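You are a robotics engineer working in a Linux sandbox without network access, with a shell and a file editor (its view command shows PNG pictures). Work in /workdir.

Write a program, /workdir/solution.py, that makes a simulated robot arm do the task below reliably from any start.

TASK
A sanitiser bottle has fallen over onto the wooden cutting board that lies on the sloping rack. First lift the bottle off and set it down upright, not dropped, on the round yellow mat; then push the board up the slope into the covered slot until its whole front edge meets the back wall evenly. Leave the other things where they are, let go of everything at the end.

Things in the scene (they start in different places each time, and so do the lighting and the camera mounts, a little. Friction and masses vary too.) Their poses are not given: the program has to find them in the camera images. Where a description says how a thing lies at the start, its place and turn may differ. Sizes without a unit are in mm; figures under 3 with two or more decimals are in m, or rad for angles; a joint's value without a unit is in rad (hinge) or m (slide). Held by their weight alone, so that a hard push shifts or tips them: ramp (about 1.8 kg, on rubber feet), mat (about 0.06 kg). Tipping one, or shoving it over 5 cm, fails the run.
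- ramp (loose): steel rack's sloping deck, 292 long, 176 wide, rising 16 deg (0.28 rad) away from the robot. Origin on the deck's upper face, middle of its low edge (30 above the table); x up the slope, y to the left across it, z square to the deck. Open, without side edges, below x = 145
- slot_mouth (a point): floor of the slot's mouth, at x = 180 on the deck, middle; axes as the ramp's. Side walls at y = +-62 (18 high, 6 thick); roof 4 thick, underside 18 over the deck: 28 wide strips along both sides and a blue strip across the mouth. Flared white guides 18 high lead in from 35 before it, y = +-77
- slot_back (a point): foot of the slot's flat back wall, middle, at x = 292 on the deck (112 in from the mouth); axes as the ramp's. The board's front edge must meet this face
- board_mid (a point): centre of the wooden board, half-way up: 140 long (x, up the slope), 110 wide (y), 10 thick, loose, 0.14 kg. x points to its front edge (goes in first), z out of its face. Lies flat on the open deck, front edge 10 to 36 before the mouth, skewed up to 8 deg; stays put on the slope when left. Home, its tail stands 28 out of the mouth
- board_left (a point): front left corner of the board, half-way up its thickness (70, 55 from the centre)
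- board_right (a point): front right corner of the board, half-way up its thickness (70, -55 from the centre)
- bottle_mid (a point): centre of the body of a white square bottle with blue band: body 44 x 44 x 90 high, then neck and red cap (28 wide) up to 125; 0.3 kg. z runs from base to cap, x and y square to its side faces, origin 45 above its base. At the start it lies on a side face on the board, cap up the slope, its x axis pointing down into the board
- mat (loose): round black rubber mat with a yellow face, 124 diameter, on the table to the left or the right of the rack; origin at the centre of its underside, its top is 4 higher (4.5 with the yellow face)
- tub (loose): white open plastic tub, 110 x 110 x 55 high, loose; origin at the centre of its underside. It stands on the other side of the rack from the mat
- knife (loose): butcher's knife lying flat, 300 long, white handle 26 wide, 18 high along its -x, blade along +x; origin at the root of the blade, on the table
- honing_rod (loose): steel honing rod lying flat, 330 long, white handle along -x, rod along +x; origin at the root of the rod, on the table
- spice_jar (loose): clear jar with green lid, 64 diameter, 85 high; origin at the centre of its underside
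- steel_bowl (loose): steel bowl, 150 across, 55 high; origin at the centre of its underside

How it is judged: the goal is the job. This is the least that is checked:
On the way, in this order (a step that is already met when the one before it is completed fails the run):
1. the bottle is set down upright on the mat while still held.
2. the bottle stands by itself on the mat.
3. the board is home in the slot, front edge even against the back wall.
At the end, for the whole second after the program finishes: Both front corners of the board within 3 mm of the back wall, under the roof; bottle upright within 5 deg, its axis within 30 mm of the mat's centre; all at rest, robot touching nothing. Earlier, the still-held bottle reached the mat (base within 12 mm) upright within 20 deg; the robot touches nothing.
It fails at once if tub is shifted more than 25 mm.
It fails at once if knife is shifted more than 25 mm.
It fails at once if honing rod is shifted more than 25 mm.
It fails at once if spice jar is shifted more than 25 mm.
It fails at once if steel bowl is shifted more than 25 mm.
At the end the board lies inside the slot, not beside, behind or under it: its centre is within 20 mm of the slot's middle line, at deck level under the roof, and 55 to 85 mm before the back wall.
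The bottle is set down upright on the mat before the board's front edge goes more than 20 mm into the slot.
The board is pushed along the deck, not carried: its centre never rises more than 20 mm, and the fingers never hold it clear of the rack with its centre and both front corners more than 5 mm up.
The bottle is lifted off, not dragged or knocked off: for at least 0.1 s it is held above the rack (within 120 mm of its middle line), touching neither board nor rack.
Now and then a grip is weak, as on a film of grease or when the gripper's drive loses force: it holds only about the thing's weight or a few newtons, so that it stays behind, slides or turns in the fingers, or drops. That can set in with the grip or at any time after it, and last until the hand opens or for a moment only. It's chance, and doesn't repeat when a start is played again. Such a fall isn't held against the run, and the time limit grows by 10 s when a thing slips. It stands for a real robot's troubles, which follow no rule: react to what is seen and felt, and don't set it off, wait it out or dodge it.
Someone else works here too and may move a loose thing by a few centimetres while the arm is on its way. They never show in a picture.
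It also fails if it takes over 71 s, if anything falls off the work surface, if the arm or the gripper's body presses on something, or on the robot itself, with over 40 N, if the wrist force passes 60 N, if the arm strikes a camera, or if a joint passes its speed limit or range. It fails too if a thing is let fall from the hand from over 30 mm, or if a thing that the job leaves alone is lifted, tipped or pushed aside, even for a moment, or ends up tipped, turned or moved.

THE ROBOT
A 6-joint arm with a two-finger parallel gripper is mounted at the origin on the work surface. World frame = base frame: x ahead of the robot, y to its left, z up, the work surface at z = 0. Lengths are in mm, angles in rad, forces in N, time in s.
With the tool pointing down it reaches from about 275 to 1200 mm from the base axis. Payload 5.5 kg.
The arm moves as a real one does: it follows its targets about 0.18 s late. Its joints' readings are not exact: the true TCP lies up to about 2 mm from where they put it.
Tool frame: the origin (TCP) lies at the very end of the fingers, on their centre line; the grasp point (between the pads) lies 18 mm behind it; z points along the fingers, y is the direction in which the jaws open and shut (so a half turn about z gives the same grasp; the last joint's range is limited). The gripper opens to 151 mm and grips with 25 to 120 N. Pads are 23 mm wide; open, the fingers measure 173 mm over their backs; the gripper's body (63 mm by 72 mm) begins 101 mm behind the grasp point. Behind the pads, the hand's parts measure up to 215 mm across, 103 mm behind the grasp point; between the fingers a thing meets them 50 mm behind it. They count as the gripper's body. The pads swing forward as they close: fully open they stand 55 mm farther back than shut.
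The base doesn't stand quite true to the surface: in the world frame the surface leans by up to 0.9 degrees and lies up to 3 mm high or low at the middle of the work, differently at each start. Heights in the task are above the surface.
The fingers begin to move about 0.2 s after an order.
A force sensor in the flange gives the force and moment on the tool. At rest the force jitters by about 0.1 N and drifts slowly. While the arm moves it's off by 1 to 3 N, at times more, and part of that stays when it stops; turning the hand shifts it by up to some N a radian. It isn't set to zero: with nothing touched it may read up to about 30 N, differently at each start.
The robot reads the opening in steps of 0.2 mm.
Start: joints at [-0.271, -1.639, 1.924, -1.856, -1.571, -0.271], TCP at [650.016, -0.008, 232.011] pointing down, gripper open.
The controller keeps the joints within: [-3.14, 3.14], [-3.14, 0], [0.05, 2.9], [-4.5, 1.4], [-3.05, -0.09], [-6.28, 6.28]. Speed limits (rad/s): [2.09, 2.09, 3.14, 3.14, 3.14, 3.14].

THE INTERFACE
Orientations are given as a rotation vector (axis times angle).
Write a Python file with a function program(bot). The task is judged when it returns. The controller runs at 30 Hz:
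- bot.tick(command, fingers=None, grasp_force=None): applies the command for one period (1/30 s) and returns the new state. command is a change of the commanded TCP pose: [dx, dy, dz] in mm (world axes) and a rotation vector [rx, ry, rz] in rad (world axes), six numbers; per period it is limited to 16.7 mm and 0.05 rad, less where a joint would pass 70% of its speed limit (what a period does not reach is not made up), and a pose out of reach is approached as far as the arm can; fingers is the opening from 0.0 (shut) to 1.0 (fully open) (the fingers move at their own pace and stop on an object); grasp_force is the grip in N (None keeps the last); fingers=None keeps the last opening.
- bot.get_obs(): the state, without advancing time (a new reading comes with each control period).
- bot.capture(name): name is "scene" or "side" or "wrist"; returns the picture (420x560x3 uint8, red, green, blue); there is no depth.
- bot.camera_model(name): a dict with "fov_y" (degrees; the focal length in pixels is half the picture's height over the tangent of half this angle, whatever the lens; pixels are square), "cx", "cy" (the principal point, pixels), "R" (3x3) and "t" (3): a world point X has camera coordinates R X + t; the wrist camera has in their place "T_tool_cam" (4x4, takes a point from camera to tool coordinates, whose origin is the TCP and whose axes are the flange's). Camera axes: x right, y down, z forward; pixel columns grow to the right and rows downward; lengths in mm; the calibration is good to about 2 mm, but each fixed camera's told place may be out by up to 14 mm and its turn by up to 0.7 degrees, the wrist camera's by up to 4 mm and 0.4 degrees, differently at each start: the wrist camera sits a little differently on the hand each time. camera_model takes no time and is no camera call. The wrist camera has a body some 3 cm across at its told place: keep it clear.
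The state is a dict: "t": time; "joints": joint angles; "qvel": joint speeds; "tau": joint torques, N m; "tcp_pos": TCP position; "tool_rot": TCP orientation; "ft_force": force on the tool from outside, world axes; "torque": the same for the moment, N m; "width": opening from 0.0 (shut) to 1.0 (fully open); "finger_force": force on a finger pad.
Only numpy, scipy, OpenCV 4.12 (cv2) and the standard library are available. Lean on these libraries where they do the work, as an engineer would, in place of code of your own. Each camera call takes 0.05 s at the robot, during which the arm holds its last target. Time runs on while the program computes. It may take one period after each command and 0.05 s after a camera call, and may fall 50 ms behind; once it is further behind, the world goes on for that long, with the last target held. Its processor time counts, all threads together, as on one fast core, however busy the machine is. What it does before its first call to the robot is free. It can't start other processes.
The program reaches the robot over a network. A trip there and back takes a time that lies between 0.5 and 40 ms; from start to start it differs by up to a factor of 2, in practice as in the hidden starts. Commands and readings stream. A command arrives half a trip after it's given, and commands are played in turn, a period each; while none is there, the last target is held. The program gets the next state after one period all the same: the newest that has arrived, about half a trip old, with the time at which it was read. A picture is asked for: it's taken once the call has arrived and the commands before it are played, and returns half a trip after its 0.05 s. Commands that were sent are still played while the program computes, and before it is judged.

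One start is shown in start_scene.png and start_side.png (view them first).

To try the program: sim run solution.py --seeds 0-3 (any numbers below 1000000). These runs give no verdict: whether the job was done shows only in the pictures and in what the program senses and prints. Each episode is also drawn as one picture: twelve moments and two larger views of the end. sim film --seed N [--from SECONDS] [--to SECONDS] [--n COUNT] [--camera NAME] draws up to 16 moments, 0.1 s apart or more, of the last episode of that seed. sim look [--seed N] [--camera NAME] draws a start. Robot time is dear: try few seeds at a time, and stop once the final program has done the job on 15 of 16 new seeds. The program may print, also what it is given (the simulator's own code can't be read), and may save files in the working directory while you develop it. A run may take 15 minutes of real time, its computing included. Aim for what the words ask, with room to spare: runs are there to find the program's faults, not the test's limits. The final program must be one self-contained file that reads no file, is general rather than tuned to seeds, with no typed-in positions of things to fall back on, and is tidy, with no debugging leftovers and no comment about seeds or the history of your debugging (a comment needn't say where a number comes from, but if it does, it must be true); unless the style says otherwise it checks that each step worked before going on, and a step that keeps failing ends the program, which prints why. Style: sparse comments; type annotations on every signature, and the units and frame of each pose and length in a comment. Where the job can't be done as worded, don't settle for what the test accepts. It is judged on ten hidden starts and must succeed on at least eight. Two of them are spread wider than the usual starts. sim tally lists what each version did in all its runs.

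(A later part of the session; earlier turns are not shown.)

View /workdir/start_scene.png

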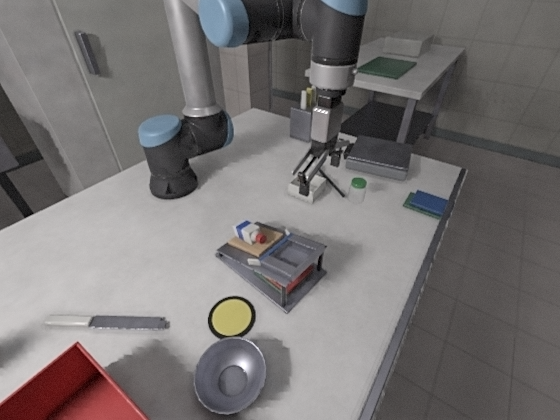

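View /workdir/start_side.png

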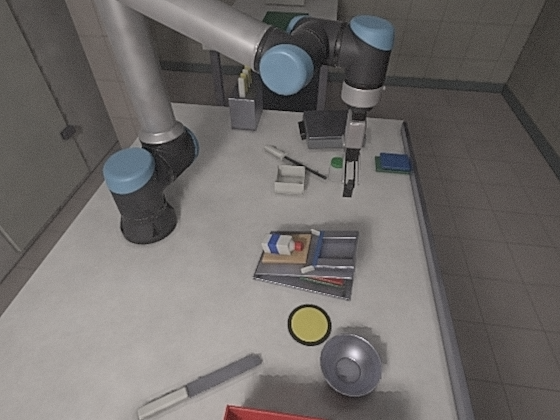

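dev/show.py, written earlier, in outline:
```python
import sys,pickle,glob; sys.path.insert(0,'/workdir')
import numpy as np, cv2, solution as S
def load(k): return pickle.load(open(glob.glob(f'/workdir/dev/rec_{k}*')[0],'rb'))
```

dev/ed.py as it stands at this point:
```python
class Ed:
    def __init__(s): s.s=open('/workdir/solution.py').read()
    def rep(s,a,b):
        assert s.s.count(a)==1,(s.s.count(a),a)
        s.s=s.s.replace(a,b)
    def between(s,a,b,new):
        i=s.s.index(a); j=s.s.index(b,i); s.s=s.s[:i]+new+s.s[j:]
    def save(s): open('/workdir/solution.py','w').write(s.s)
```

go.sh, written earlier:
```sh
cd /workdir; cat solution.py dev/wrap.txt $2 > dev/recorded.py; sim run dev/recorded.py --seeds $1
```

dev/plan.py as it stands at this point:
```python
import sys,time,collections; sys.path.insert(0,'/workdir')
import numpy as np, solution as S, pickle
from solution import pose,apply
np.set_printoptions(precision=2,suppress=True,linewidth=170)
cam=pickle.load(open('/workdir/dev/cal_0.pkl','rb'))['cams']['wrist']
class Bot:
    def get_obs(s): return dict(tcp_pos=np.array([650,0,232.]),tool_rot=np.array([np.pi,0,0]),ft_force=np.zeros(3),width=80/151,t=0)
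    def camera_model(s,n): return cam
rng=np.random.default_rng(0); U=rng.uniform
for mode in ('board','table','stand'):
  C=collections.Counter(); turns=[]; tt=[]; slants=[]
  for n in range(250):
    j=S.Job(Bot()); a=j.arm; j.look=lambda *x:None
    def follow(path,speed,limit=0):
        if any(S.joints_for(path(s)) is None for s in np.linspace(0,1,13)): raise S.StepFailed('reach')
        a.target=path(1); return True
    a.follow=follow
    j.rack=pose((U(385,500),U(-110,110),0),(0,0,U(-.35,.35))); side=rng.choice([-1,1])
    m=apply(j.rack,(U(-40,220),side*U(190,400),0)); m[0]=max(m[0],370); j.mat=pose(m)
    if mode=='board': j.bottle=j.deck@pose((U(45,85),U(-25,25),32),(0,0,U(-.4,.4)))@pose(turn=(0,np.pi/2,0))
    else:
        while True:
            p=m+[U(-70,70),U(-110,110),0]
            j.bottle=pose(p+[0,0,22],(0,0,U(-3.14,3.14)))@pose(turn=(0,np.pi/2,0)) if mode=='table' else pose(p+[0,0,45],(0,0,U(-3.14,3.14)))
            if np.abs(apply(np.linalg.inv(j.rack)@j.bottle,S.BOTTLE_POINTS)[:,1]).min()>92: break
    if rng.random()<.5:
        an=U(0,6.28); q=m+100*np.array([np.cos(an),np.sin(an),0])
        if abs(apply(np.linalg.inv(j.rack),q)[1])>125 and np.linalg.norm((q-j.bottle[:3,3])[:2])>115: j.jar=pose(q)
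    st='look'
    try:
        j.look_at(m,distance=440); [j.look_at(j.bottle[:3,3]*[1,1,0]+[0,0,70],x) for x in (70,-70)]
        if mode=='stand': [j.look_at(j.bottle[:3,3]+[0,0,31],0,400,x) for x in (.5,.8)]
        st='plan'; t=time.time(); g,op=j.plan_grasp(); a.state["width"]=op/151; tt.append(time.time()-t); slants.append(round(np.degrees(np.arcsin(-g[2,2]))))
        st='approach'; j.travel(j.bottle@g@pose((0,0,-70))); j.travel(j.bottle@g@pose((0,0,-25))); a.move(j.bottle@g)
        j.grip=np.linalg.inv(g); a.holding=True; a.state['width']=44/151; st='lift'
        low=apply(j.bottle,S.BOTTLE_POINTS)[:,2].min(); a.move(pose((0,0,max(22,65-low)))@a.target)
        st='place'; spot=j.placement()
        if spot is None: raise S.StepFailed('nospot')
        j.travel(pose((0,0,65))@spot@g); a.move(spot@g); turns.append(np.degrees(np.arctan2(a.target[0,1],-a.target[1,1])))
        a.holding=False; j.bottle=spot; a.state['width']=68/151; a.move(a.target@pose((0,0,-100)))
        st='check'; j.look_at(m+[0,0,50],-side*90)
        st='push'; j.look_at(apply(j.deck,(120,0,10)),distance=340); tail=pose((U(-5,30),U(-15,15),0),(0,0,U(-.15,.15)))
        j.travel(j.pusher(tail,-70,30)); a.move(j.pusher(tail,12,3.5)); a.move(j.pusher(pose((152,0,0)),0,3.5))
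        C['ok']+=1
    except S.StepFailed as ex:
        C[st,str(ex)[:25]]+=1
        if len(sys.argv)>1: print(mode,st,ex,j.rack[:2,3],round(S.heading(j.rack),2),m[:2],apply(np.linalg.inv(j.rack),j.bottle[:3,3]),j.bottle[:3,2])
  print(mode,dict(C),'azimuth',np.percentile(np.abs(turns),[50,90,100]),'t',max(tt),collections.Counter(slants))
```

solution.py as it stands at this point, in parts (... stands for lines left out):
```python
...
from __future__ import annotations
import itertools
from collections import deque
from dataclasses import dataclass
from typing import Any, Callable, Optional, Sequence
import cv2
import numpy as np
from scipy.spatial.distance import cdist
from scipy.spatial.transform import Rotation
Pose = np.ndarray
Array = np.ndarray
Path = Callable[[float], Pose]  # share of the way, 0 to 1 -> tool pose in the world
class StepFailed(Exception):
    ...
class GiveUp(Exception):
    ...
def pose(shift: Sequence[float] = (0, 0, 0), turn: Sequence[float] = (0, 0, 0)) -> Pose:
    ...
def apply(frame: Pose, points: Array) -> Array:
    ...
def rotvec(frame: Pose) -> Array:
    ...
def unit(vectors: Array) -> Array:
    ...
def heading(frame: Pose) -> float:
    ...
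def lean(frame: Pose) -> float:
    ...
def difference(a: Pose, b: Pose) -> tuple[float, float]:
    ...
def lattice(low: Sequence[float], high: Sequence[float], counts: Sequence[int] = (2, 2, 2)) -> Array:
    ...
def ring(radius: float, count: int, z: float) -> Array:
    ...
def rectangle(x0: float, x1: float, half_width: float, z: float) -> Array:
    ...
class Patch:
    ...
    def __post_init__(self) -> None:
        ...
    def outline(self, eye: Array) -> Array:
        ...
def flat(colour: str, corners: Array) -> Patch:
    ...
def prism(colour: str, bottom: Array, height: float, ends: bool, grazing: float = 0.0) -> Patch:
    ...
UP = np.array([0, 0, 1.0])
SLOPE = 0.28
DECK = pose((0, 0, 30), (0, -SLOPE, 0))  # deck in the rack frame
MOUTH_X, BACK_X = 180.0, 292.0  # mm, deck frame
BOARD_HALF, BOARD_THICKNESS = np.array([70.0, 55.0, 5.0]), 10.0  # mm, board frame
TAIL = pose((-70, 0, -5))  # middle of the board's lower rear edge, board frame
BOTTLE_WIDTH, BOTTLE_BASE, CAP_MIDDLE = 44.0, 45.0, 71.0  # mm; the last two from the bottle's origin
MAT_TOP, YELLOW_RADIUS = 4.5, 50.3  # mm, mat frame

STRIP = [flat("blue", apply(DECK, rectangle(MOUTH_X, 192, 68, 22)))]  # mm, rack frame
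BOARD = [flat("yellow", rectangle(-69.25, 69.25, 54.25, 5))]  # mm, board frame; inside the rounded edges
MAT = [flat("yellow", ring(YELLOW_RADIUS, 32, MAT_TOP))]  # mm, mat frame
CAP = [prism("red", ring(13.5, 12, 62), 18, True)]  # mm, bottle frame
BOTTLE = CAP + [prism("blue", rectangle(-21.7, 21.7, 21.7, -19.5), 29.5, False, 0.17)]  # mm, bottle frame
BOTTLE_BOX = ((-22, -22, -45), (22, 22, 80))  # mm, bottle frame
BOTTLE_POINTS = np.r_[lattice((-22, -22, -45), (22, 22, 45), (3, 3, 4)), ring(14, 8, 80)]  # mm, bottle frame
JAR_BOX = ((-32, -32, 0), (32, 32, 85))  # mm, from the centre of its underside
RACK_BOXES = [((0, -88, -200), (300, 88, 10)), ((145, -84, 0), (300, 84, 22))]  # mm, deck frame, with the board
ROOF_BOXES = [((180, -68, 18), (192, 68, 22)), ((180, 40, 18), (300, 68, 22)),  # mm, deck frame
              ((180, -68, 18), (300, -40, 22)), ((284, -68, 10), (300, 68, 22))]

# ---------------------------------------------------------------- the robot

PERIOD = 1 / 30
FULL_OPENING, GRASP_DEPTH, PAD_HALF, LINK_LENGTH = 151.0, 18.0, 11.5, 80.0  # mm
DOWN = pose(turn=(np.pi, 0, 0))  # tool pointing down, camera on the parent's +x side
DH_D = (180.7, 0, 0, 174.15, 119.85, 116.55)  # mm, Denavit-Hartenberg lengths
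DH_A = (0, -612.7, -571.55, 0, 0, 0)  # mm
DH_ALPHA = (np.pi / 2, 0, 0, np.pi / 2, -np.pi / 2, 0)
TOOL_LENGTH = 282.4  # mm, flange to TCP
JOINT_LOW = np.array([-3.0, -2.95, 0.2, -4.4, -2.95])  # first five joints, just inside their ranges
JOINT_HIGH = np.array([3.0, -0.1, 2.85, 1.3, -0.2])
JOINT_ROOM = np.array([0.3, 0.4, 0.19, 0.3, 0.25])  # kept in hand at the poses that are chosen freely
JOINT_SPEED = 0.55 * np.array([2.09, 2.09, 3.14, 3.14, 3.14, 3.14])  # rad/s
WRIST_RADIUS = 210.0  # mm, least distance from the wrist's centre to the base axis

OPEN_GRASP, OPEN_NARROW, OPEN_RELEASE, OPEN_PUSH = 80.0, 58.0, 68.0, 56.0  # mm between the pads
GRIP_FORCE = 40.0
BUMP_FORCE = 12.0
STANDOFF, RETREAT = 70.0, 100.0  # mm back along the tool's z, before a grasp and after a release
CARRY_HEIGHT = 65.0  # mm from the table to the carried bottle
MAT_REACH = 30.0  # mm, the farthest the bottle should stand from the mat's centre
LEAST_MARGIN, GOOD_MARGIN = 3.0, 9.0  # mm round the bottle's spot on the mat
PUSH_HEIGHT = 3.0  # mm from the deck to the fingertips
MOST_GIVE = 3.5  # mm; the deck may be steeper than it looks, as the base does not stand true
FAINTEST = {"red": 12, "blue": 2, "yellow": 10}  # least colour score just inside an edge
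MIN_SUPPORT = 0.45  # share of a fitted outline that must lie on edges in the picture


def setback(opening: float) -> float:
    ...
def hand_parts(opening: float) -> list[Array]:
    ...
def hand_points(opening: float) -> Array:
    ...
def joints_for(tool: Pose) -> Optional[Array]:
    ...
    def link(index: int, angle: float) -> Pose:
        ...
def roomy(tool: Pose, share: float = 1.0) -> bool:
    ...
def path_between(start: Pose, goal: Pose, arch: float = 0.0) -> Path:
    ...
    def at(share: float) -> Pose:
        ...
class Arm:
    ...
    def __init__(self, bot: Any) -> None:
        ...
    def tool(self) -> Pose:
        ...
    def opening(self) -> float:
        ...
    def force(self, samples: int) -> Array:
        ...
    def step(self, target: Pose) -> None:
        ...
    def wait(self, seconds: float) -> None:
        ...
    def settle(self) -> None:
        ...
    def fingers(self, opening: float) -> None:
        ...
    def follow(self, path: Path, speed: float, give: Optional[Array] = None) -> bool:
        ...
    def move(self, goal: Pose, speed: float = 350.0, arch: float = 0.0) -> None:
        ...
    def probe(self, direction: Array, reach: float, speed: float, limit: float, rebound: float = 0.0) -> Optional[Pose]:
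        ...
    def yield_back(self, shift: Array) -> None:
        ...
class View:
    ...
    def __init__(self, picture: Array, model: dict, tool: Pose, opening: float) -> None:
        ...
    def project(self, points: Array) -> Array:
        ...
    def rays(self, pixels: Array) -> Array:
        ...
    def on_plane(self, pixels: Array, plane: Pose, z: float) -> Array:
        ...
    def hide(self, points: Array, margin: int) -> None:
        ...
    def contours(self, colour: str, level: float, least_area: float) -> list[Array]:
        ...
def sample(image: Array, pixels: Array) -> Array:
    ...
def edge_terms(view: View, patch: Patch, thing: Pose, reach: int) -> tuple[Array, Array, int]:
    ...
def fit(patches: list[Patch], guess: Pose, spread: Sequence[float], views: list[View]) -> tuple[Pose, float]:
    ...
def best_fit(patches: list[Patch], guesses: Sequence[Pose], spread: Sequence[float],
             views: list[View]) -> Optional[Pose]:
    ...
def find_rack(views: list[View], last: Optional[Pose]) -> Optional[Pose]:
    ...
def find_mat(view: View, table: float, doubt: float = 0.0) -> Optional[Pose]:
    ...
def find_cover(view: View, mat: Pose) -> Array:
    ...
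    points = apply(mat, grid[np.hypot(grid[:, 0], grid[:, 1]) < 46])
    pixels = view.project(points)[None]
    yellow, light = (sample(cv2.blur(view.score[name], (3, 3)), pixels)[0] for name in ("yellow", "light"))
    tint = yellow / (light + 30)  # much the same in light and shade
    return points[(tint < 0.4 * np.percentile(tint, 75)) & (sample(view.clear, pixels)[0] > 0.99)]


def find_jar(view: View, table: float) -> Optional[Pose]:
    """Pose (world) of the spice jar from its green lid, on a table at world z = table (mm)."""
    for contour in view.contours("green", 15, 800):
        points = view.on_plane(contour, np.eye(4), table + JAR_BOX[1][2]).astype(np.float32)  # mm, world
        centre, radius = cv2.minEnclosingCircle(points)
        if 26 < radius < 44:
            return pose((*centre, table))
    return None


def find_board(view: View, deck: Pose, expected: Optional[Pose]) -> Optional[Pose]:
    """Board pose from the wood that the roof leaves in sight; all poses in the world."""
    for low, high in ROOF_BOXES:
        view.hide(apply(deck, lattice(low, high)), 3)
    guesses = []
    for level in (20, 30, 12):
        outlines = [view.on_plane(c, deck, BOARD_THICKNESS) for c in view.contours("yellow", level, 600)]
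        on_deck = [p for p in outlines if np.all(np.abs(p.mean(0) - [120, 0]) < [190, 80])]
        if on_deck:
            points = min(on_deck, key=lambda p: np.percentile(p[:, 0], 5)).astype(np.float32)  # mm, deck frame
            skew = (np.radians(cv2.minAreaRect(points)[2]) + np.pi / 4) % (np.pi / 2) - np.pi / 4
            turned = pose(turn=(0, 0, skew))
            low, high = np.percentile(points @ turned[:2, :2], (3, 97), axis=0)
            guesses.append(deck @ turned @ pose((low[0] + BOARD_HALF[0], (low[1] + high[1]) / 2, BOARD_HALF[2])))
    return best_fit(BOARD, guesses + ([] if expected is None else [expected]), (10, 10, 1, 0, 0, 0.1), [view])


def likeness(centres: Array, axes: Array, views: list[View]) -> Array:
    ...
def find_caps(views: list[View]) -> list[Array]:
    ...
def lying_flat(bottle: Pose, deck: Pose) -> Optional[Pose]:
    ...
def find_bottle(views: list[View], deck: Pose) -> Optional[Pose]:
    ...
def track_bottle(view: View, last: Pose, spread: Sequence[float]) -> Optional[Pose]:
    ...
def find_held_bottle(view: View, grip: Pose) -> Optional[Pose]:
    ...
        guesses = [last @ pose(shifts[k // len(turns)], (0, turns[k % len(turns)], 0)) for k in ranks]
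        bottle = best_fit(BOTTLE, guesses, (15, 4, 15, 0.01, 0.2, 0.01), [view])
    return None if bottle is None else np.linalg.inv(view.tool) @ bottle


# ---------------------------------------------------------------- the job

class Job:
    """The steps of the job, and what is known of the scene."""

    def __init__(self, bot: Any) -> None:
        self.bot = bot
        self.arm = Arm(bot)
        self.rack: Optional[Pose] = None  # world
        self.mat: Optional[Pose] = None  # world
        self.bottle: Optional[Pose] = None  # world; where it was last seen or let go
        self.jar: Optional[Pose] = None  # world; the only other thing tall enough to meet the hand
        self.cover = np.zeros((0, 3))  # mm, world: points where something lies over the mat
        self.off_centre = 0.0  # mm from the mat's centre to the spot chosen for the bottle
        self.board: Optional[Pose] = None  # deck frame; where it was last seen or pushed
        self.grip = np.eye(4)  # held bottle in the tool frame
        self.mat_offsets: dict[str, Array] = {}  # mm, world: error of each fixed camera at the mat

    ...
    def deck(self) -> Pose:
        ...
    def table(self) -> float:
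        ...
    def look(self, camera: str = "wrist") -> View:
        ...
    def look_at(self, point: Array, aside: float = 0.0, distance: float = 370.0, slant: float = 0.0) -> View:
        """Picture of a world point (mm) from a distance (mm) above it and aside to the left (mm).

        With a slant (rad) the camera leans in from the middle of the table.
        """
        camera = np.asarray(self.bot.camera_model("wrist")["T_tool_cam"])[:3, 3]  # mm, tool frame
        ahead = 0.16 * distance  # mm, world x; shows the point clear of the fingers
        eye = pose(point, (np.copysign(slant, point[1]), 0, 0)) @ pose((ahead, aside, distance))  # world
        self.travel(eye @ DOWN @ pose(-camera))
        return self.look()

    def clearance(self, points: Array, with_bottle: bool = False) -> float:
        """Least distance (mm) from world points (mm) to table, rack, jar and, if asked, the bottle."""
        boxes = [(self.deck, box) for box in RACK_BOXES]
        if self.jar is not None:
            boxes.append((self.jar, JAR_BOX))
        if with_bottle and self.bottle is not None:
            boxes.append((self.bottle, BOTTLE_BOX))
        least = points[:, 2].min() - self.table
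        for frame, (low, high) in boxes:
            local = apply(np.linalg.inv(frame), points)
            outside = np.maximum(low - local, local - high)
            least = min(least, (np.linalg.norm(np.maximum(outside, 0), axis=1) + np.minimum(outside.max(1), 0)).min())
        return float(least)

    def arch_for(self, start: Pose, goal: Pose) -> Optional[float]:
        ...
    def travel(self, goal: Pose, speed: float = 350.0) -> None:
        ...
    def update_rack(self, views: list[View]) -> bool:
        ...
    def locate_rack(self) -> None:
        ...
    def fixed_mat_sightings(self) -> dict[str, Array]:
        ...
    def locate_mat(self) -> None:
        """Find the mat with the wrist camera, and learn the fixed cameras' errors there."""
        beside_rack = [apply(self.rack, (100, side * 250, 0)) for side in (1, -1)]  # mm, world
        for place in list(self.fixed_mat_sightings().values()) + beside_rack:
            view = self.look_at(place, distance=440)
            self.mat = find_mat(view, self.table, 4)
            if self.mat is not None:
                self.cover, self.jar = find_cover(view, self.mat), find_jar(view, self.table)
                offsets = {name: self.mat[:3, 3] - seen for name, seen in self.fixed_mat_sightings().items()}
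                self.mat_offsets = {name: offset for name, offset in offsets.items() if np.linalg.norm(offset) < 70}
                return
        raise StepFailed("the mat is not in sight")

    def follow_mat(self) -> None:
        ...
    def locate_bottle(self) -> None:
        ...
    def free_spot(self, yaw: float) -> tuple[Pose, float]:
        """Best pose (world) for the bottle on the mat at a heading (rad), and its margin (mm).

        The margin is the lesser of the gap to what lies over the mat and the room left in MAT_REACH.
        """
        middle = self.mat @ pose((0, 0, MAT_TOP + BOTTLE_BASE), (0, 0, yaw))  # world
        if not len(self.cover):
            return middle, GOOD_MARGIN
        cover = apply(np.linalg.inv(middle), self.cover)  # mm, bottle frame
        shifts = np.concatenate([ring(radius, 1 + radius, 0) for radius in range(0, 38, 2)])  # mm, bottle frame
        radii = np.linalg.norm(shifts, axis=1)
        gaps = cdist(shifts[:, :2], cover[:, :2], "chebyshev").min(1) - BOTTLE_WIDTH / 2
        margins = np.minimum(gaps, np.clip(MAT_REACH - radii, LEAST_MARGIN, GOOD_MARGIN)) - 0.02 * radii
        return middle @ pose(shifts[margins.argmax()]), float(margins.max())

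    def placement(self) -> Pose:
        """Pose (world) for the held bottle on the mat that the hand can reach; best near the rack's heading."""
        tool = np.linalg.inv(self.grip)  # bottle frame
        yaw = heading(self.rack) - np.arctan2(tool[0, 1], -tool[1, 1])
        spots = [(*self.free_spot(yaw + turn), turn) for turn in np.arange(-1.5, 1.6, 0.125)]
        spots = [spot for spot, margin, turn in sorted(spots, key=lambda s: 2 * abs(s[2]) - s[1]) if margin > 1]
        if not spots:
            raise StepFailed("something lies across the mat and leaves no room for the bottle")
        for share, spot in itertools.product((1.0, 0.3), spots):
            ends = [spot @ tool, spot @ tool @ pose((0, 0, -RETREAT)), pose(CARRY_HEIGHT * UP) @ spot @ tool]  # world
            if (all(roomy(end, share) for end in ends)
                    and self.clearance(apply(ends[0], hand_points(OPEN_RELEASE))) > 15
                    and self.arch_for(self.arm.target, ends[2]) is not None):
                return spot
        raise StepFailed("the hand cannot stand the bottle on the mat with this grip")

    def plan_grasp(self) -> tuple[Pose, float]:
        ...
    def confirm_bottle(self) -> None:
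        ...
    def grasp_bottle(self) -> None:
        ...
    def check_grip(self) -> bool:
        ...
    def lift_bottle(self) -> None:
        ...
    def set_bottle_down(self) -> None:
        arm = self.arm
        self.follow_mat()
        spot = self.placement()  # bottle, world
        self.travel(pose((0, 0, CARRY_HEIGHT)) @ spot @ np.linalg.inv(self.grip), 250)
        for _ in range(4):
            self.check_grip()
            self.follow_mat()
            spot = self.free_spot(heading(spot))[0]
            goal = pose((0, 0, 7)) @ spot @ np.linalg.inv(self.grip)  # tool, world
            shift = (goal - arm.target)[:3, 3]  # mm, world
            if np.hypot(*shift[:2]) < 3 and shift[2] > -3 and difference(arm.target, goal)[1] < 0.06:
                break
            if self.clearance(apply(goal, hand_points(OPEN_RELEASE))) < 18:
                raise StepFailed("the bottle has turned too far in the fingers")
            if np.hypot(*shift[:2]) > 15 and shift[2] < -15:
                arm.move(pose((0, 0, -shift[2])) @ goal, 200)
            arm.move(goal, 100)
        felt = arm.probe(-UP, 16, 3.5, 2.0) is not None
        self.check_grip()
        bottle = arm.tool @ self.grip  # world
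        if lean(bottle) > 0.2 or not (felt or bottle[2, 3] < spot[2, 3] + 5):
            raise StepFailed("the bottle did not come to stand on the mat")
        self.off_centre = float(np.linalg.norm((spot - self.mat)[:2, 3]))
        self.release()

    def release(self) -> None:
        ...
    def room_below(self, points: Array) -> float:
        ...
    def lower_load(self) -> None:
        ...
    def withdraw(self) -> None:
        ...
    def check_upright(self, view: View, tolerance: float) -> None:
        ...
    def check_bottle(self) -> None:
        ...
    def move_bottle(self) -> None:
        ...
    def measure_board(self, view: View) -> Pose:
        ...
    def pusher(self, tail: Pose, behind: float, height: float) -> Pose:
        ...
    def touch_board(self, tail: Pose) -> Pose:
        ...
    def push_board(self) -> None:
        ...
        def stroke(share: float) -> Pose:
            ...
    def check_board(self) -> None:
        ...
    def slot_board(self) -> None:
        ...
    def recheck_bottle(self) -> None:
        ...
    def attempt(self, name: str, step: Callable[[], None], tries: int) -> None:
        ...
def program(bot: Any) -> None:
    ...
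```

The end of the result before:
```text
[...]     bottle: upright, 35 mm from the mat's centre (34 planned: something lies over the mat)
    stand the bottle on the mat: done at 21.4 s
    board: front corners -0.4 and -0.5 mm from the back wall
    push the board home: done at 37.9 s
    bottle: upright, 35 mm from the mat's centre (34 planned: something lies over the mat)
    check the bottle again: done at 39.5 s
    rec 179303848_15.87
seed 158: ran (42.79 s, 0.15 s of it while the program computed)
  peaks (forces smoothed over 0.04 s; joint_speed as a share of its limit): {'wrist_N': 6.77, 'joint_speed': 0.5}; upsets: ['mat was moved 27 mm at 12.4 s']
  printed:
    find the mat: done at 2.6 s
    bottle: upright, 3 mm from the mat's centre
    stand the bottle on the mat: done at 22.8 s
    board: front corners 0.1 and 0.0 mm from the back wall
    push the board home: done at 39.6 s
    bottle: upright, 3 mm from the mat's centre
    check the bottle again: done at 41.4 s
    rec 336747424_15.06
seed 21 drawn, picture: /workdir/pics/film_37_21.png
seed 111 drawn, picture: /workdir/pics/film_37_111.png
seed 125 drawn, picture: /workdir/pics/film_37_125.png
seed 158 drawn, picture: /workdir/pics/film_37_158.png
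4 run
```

```bash
cd /workdir; python3 - <<'E'
import sys,os; sys.path.insert(0,'/workdir/dev')
from show import *
rows=[]
for k in('5050','1667','1793','3367'):
    d=load(k); W=[i for i,p in enumerate(d['pics']) if p[0]=='wrist']
    v=view(d,W[1]); M=S.find_mat(v,0,4); print(k,M[:3,3],S.find_jar(v,0))
    a=d['pics'][W[1]][1].copy()
    for u in v.project(S.find_cover(v,M)): a[int(u[1]),int(u[0])]=(255,0,255)
    rows.append(np.hstack([a,d['pics'][W[10]][1],d['pics'][W[11]][1],d['pics'][W[-1]][1]]))
cv2.imwrite('dev/m.png',np.vstack(rows)[...,::-1])
E
sim tally | tail -12
```

View /workdir/dev/m.png

```text
5050 [ 532.02 -415.96    2.57] [[   1.      0.      0.    239.02]
 [   0.      1.      0.   -717.32]
 [   0.      0.      1.      0.  ]
 [   0.      0.      0.      1.  ]]
1667 [587.58 349.92   0.1 ] [[  1.     0.     0.   488.86]
 [  0.     1.     0.   261.17]
 [  0.     0.     1.     0.  ]
 [  0.     0.     0.     1.  ]]
1793 [ 517.86 -394.6    -1.18] None
3367 [448.17 360.55  -1.07] None
version 2, dev/p1.py: 2 runs, on seeds 1,3; peak wrist force 1 N, highest fall 0 mm, largest shift of a thing to be left alone 0 mm
version 3, dev/recorded.py: 1 runs, on seeds 1; peak wrist force 17 N, highest fall 0 mm, largest shift of a thing to be left alone 0 mm
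version 4, dev/recorded.py: 2 runs, on seeds 1-2; peak wrist force 34 N, highest fall 0 mm, largest shift of a thing to be left alone 0 mm
version 5, dev/recorded.py: 2 runs, on seeds 1-2; peak wrist force 17 N, highest fall 0 mm, largest shift of a thing to be left alone 0 mm
version 6, dev/recorded.py: 8 runs, on seeds 3-10; peak wrist force 27 N, highest fall 0 mm, largest shift of a thing to be left alone 0 mm
version 7, dev/recorded.py: 2 runs, on seeds 6-7; peak wrist force 19 N, highest fall 0 mm, largest shift of a thing to be left alone 0 mm
version 8, dev/recorded.py: 8 runs, on seeds 11-18; peak wrist force 23 N, highest fall 0 mm, largest shift of a thing to be left alone 0 mm
version 9, dev/recorded.py: 3 runs, on seeds 12,17-18; peak wrist force 28 N, highest fall 0 mm, largest shift of a thing to be left alone 0 mm
version 10, dev/recorded.py: 3 runs, on seeds 20-22; peak wrist force 8 N, highest fall 47 mm, largest shift of a thing to be left alone 4 mm
version 11, dev/recorded.py: 1 runs, on seeds 21; peak wrist force 6 N, highest fall 0 mm, largest shift of a thing to be left alone 4 mm
version 12, dev/recorded.py: 4 runs, on seeds 21,111,125,158; peak wrist force 9 N, highest fall 0 mm, largest shift of a thing to be left alone 0 mm
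The program as it stands hasn't run.
```

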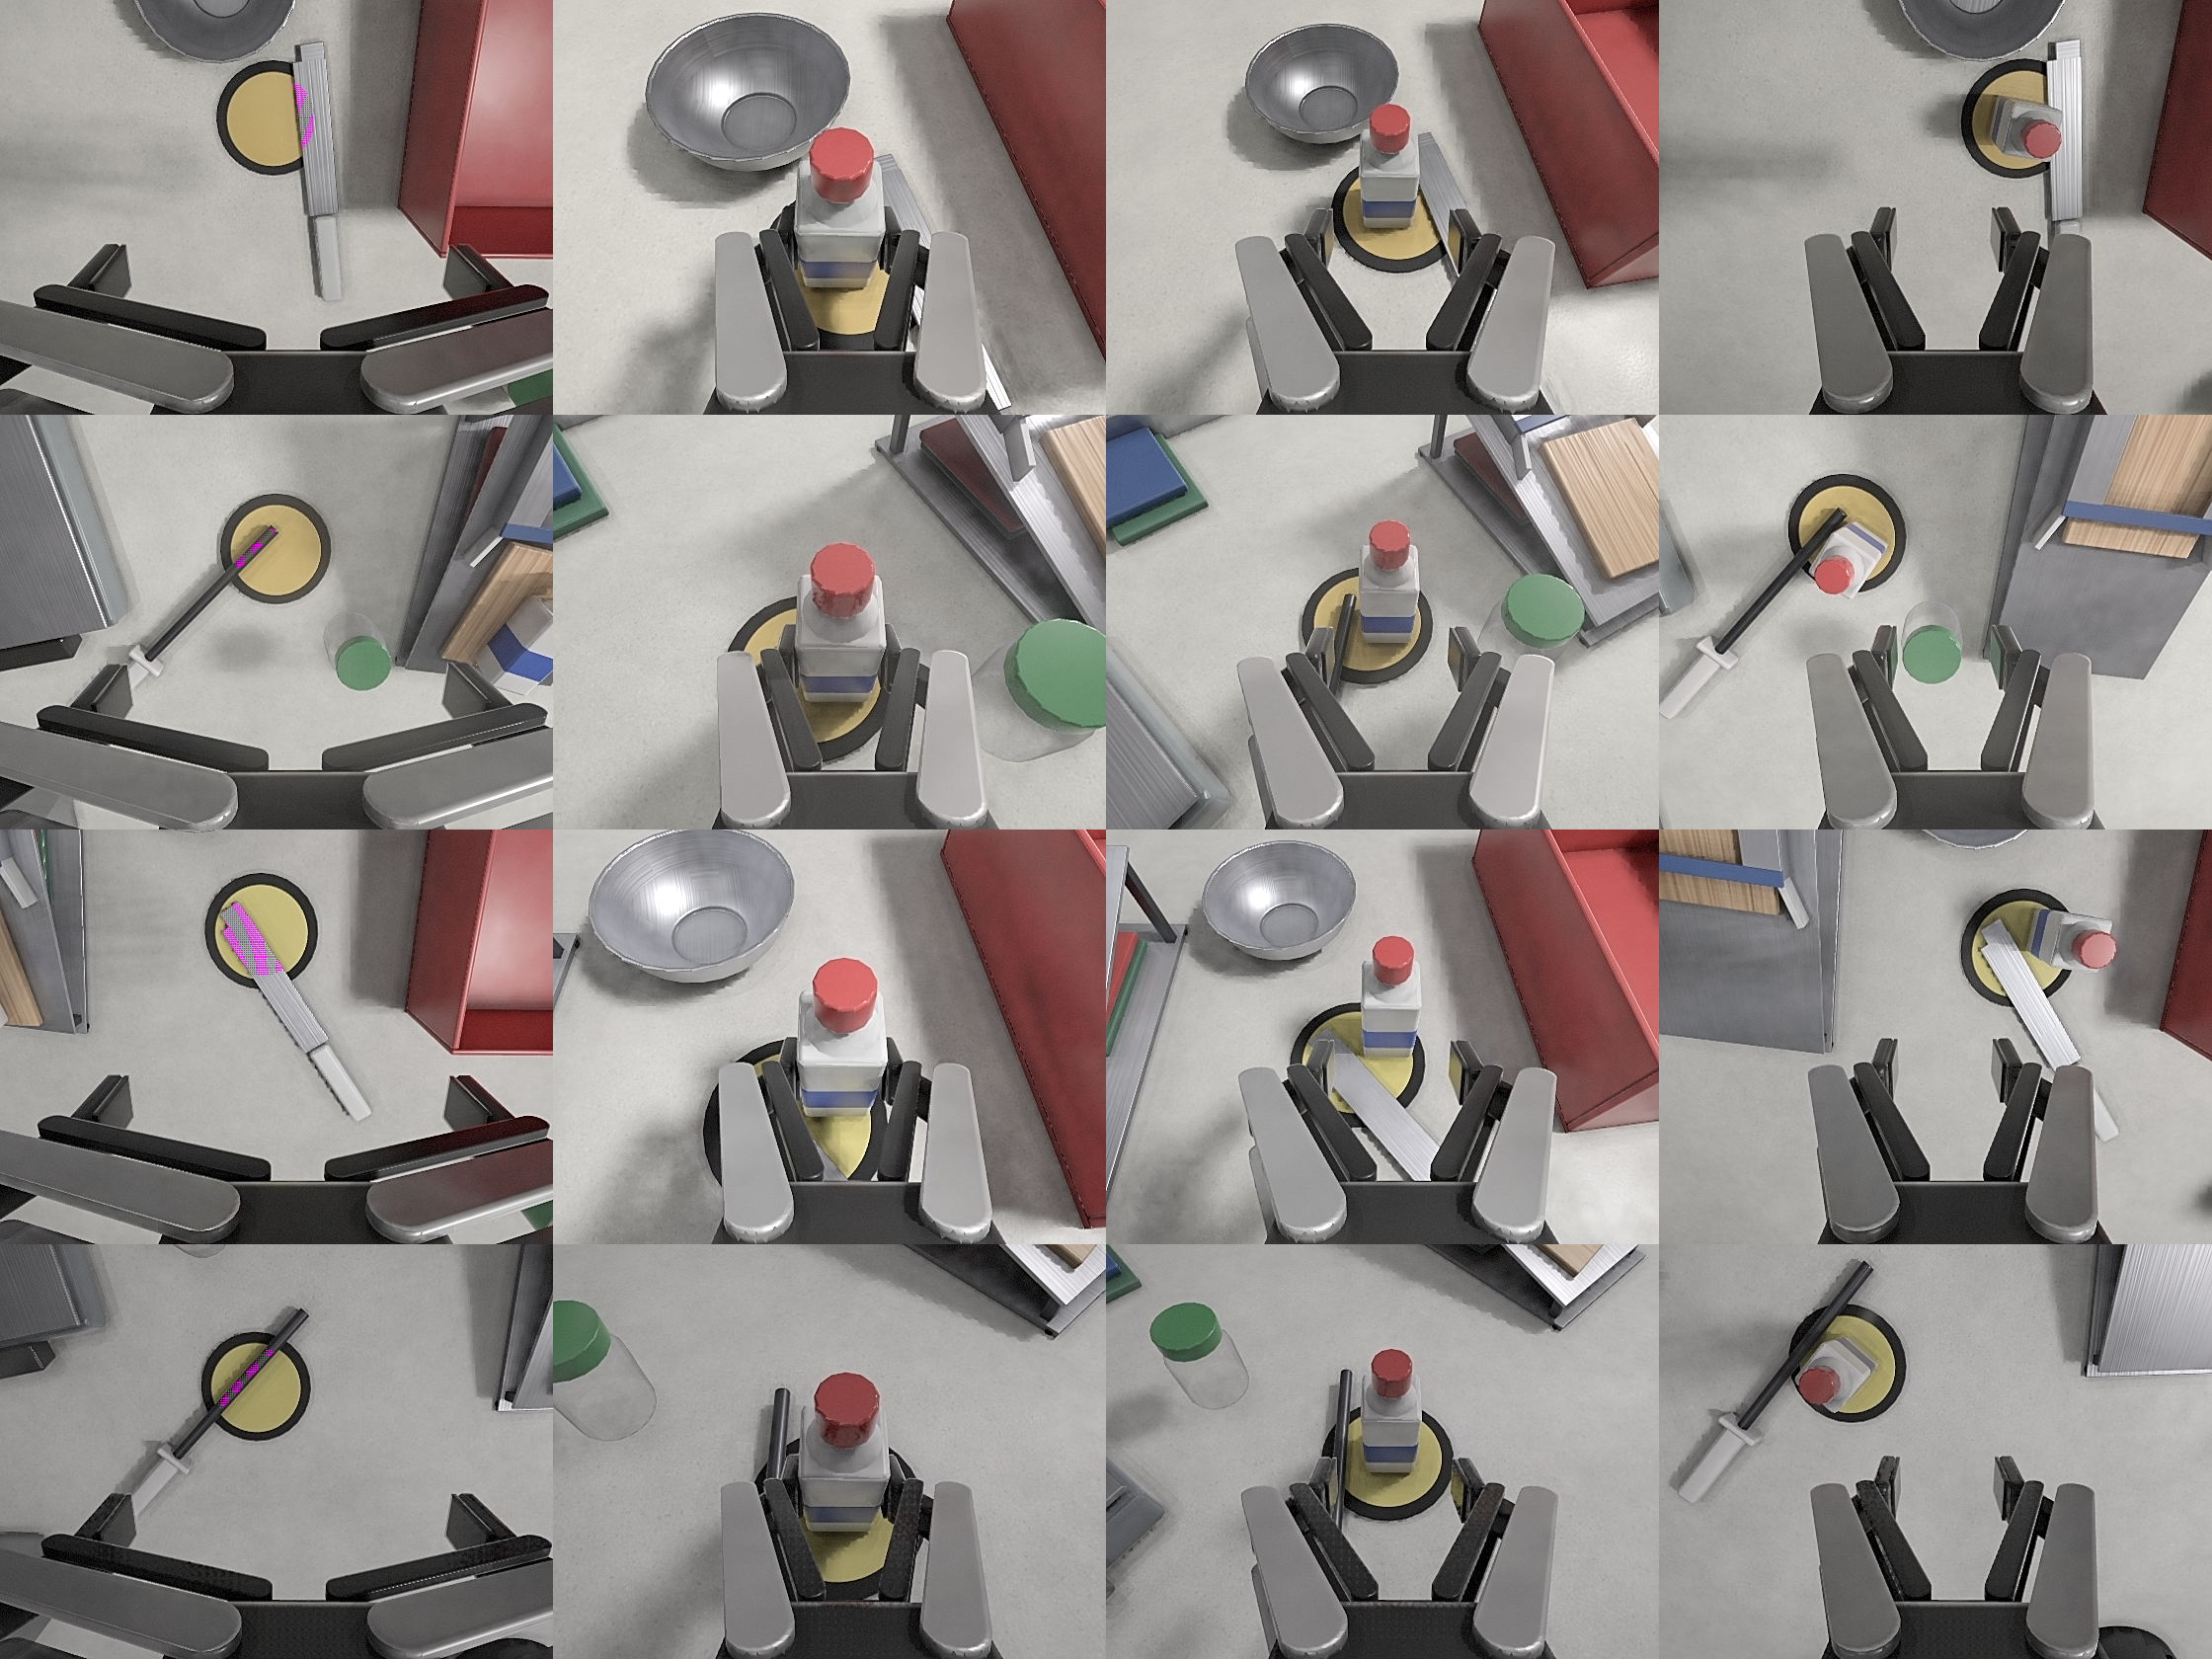

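```bash
cd /workdir; python3 - <<'E'
import sys; sys.path.insert(0,'dev')
from ed import Ed
e=Ed()
e.between("def find_jar","def find_board(",'''def find_jars(view: View, table: float) -> list[Array]:
    """World x, y (mm) of whatever looks like the spice jar's green lid; the table is at world z = table (mm)."""
    circles = [cv2.minEnclosingCircle(view.on_plane(contour, np.eye(4), table + JAR_HEIGHT).astype(np.float32))
               for contour in view.contours("green", 15, 800)]
    return [np.array(centre) for centre, radius in circles if 0.8 < radius / JAR_RADIUS < 1.4]


''')
e.rep("JAR_BOX = ((-32, -32, 0), (32, 32, 85))  # mm, from the centre of its underside\n","")
e.rep("MAT_TOP, YELLOW_RADIUS","JAR_RADIUS, JAR_HEIGHT = 32.0, 85.0  # mm; the only other loose thing tall enough to meet the hand\nMAT_TOP, YELLOW_RADIUS")
e.rep("        self.jar: Optional[Pose] = None  # world; the only other thing tall enough to meet the hand\n","        self.jars: list[Array] = []  # mm, world x and y\n")
e.rep("self.cover, self.jar = find_cover(view, self.mat), find_jar(view, self.table)","self.cover = find_cover(view, self.mat)")
e.rep("""        self.travel(eye @ DOWN @ pose(-camera))
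        return self.look()
""","""        self.travel(eye @ DOWN @ pose(-camera))
        view = self.look()
        self.jars += [jar for jar in find_jars(view, self.table)
                      if all(np.linalg.norm(jar - known) > 10 for known in self.jars)]
        return view
""")
e.rep("""        if self.jar is not None:
            boxes.append((self.jar, JAR_BOX))
""","")
e.rep("""        for frame, (low, high) in boxes:
""","""        for jar in self.jars:
            beside = np.linalg.norm(points[:, :2] - jar, axis=1) - JAR_RADIUS
            least = min(least, np.maximum(beside, points[:, 2] - self.table - JAR_HEIGHT).min())
        for frame, (low, high) in boxes:
""")
e.rep("""        margins = np.minimum(gaps, np.clip(MAT_REACH - radii, LEAST_MARGIN, GOOD_MARGIN)) - 0.02 * radii
""","""        margins = np.minimum(np.minimum(gaps, GOOD_MARGIN), MAT_REACH - radii) - 0.02 * radii
        margins[gaps < LEAST_GAP] = -np.inf
""")
e.rep("for radius in range(0, 38, 2)])","for radius in range(42)])")
e.rep("LEAST_MARGIN, GOOD_MARGIN = 3.0, 9.0","LEAST_GAP, GOOD_MARGIN = 2.5, 9.0")
e.rep(" if margin > 1]"," if np.isfinite(margin)]")
e.rep("OPEN_RELEASE))) > 15","OPEN_RELEASE))) > 3 + 12 * share")
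e.rep("""            spot = self.free_spot(heading(spot))[0]
""","""            spot, margin = self.free_spot(heading(spot))
            if not np.isfinite(margin):
                raise StepFailed(NO_ROOM)
""")
e.rep('''StepFailed("something lies across the mat and leaves no room for the bottle")''',"StepFailed(NO_ROOM)")
e.rep("class Job:",'NO_ROOM = "something lies across the mat and leaves no room for the bottle"\n\n\nclass Job:')
e.save()
E
sed -i 's/j.jar=pose(q)/j.jars=[q[:2]]/; s/j.look=lambda \*x:None/j.look=lambda *x:None; S.find_jars=lambda *x:[]/' dev/plan.py; python3 dev/plan.py
python3 - <<'E'
import sys,os,time; sys.path.insert(0,'/workdir/dev')
from show import *
class Bot:
    def get_obs(s): return dict(tcp_pos=np.array([650,0,232.]),tool_rot=np.array([np.pi,0,0]),ft_force=np.zeros(3),width=80/151,t=0)
for k in('5050','1667','1793','3367'):
    d=load(k); W=[i for i,p in enumerate(d['pics']) if p[0]=='wrist']; j=S.Job(Bot())
    v=view(d,W[1]); j.mat=S.find_mat(v,0,4); j.cover=S.find_cover(v,j.mat); j.jars=S.find_jars(v,0); j.rack=S.find_rack([view(d,W[0])],None)
    l=[l for l in d['log'] if l[1]=='bottle' and W[7] in l[4]][0]; j.arm.target=view(d,W[7]).tool; j.grip=np.linalg.inv(j.arm.target)@l[2]; j.arm.holding=True
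    t=time.time(); s=j.placement(); print(k,np.linalg.norm((s-j.mat)[:2,3]),j.free_spot(S.heading(s))[1],np.degrees(S.heading(s)),time.time()-t)
E
cat dev/inj.txt dev/stop.txt > dev/both.txt; echo 78 > dev/stop.cfg
t(){ echo "$2" > dev/inj.cfg; bash dev/go.sh $1 dev/both.txt | grep -v -E "find the (rack|mat): done"; }; t 23 "(2.0,8,46)"; t 24 "(2.9,8,46)"; t 25 "(3.9,8,46)"
```

```text
board {'ok': 250} azimuth [ 18.91  66.61 103.87] t 0.10347604751586914 Counter({42: 250})
table {'ok': 245, ('place', 'the hand cannot stand the'): 2, ('check', 'there is no clear way for'): 1, ('plan', 'the fingers cannot get ro'): 2} azimuth [18.23 51.76 96.52] t 0.09366416931152344 Counter({32: 239, 20: 9})
stand {'ok': 249, ('place', 'the hand cannot stand the'): 1} azimuth [ 15.41  73.77 103.99] t 0.34986162185668945 Counter({42: 250})
5050 7.00000098232506 8.86 -3.0643520759357936 0.07898330688476562
1667 18.999998883614182 8.62 -36.30244475139674 0.08245134353637695
1793 25.999999845416404 3.4800000000000035 35.36630489457992 0.15604948997497559
3367 19.999999893426445 8.6 -41.49061177323689 0.09181499481201172
seed 23: ran (54.23 s, 0.17 s of it while the program computed)
  peaks (forces smoothed over 0.04 s; joint_speed as a share of its limit): {'wrist_N': 8.25, 'joint_speed': 0.5}; upsets: ['mat was moved 27 mm at 1.1 s']
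  printed:
    INJECT at 11.61 [527.   2. 114.]
    stand the bottle on the mat, try 1, at 14.6 s: the bottle slipped out of the fingers
    bottle: upright, 6 mm from the mat's centre (7 planned: something lies over the mat)
    stand the bottle on the mat: done at 33.9 s
    board: front corners -0.5 and 0.3 mm from the back wall
    push the board home: done at 51.2 s
    bottle: upright, 6 mm from the mat's centre (7 planned: something lies over the mat)
    check the bottle again: done at 52.9 s
    rec 269025047_23.57
seed 23 drawn, picture: /workdir/pics/film_38_23.png
1 run
seed 24: ran (60.67 s, 0.12 s of it while the program computed)
  peaks (forces smoothed over 0.04 s; joint_speed as a share of its limit): {'wrist_N': 7.0, 'joint_speed': 0.4}; upsets: ['mat was moved 35 mm at 1.3 s']
  printed:
    INJECT at 12.97 [519. 150. 117.]
    stand the bottle on the mat, try 1, at 16.0 s: the bottle slipped out of the fingers
    stand the bottle on the mat, try 2, at 27.4 s: the bottle is not in sight
    stand the bottle on the mat, try 3, at 38.0 s: the bottle is not in sight
    stand the bottle on the mat, try 4, at 48.6 s: the bottle is not in sight
    stand the bottle on the mat, try 5, at 59.3 s: the bottle is not in sight
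    stopped: 'stand the bottle on the mat' failed 5 times
    rec 661118024_3.21
seed 24 drawn, picture: /workdir/pics/film_39_24.png
1 run
seed 25: ran (62.68 s, 0.33 s of it while the program computed)
  peaks (forces smoothed over 0.04 s; joint_speed as a share of its limit): {'wrist_N': 30.66, 'joint_speed': 0.53}
  printed:
    INJECT at 13.43 [414. 192. 108.]
    stand the bottle on the mat, try 1, at 17.3 s: the hand met something on its way
    bottle: upright, 5 mm from the mat's centre
    stand the bottle on the mat: done at 42.8 s
    board: front corners 0.2 and -0.2 mm from the back wall
    push the board home: done at 59.6 s
    bottle: upright, 5 mm from the mat's centre
    check the bottle again: done at 61.3 s
    rec 272517611_1.68
seed 25 drawn, picture: /workdir/pics/film_40_25.png
1 run
```

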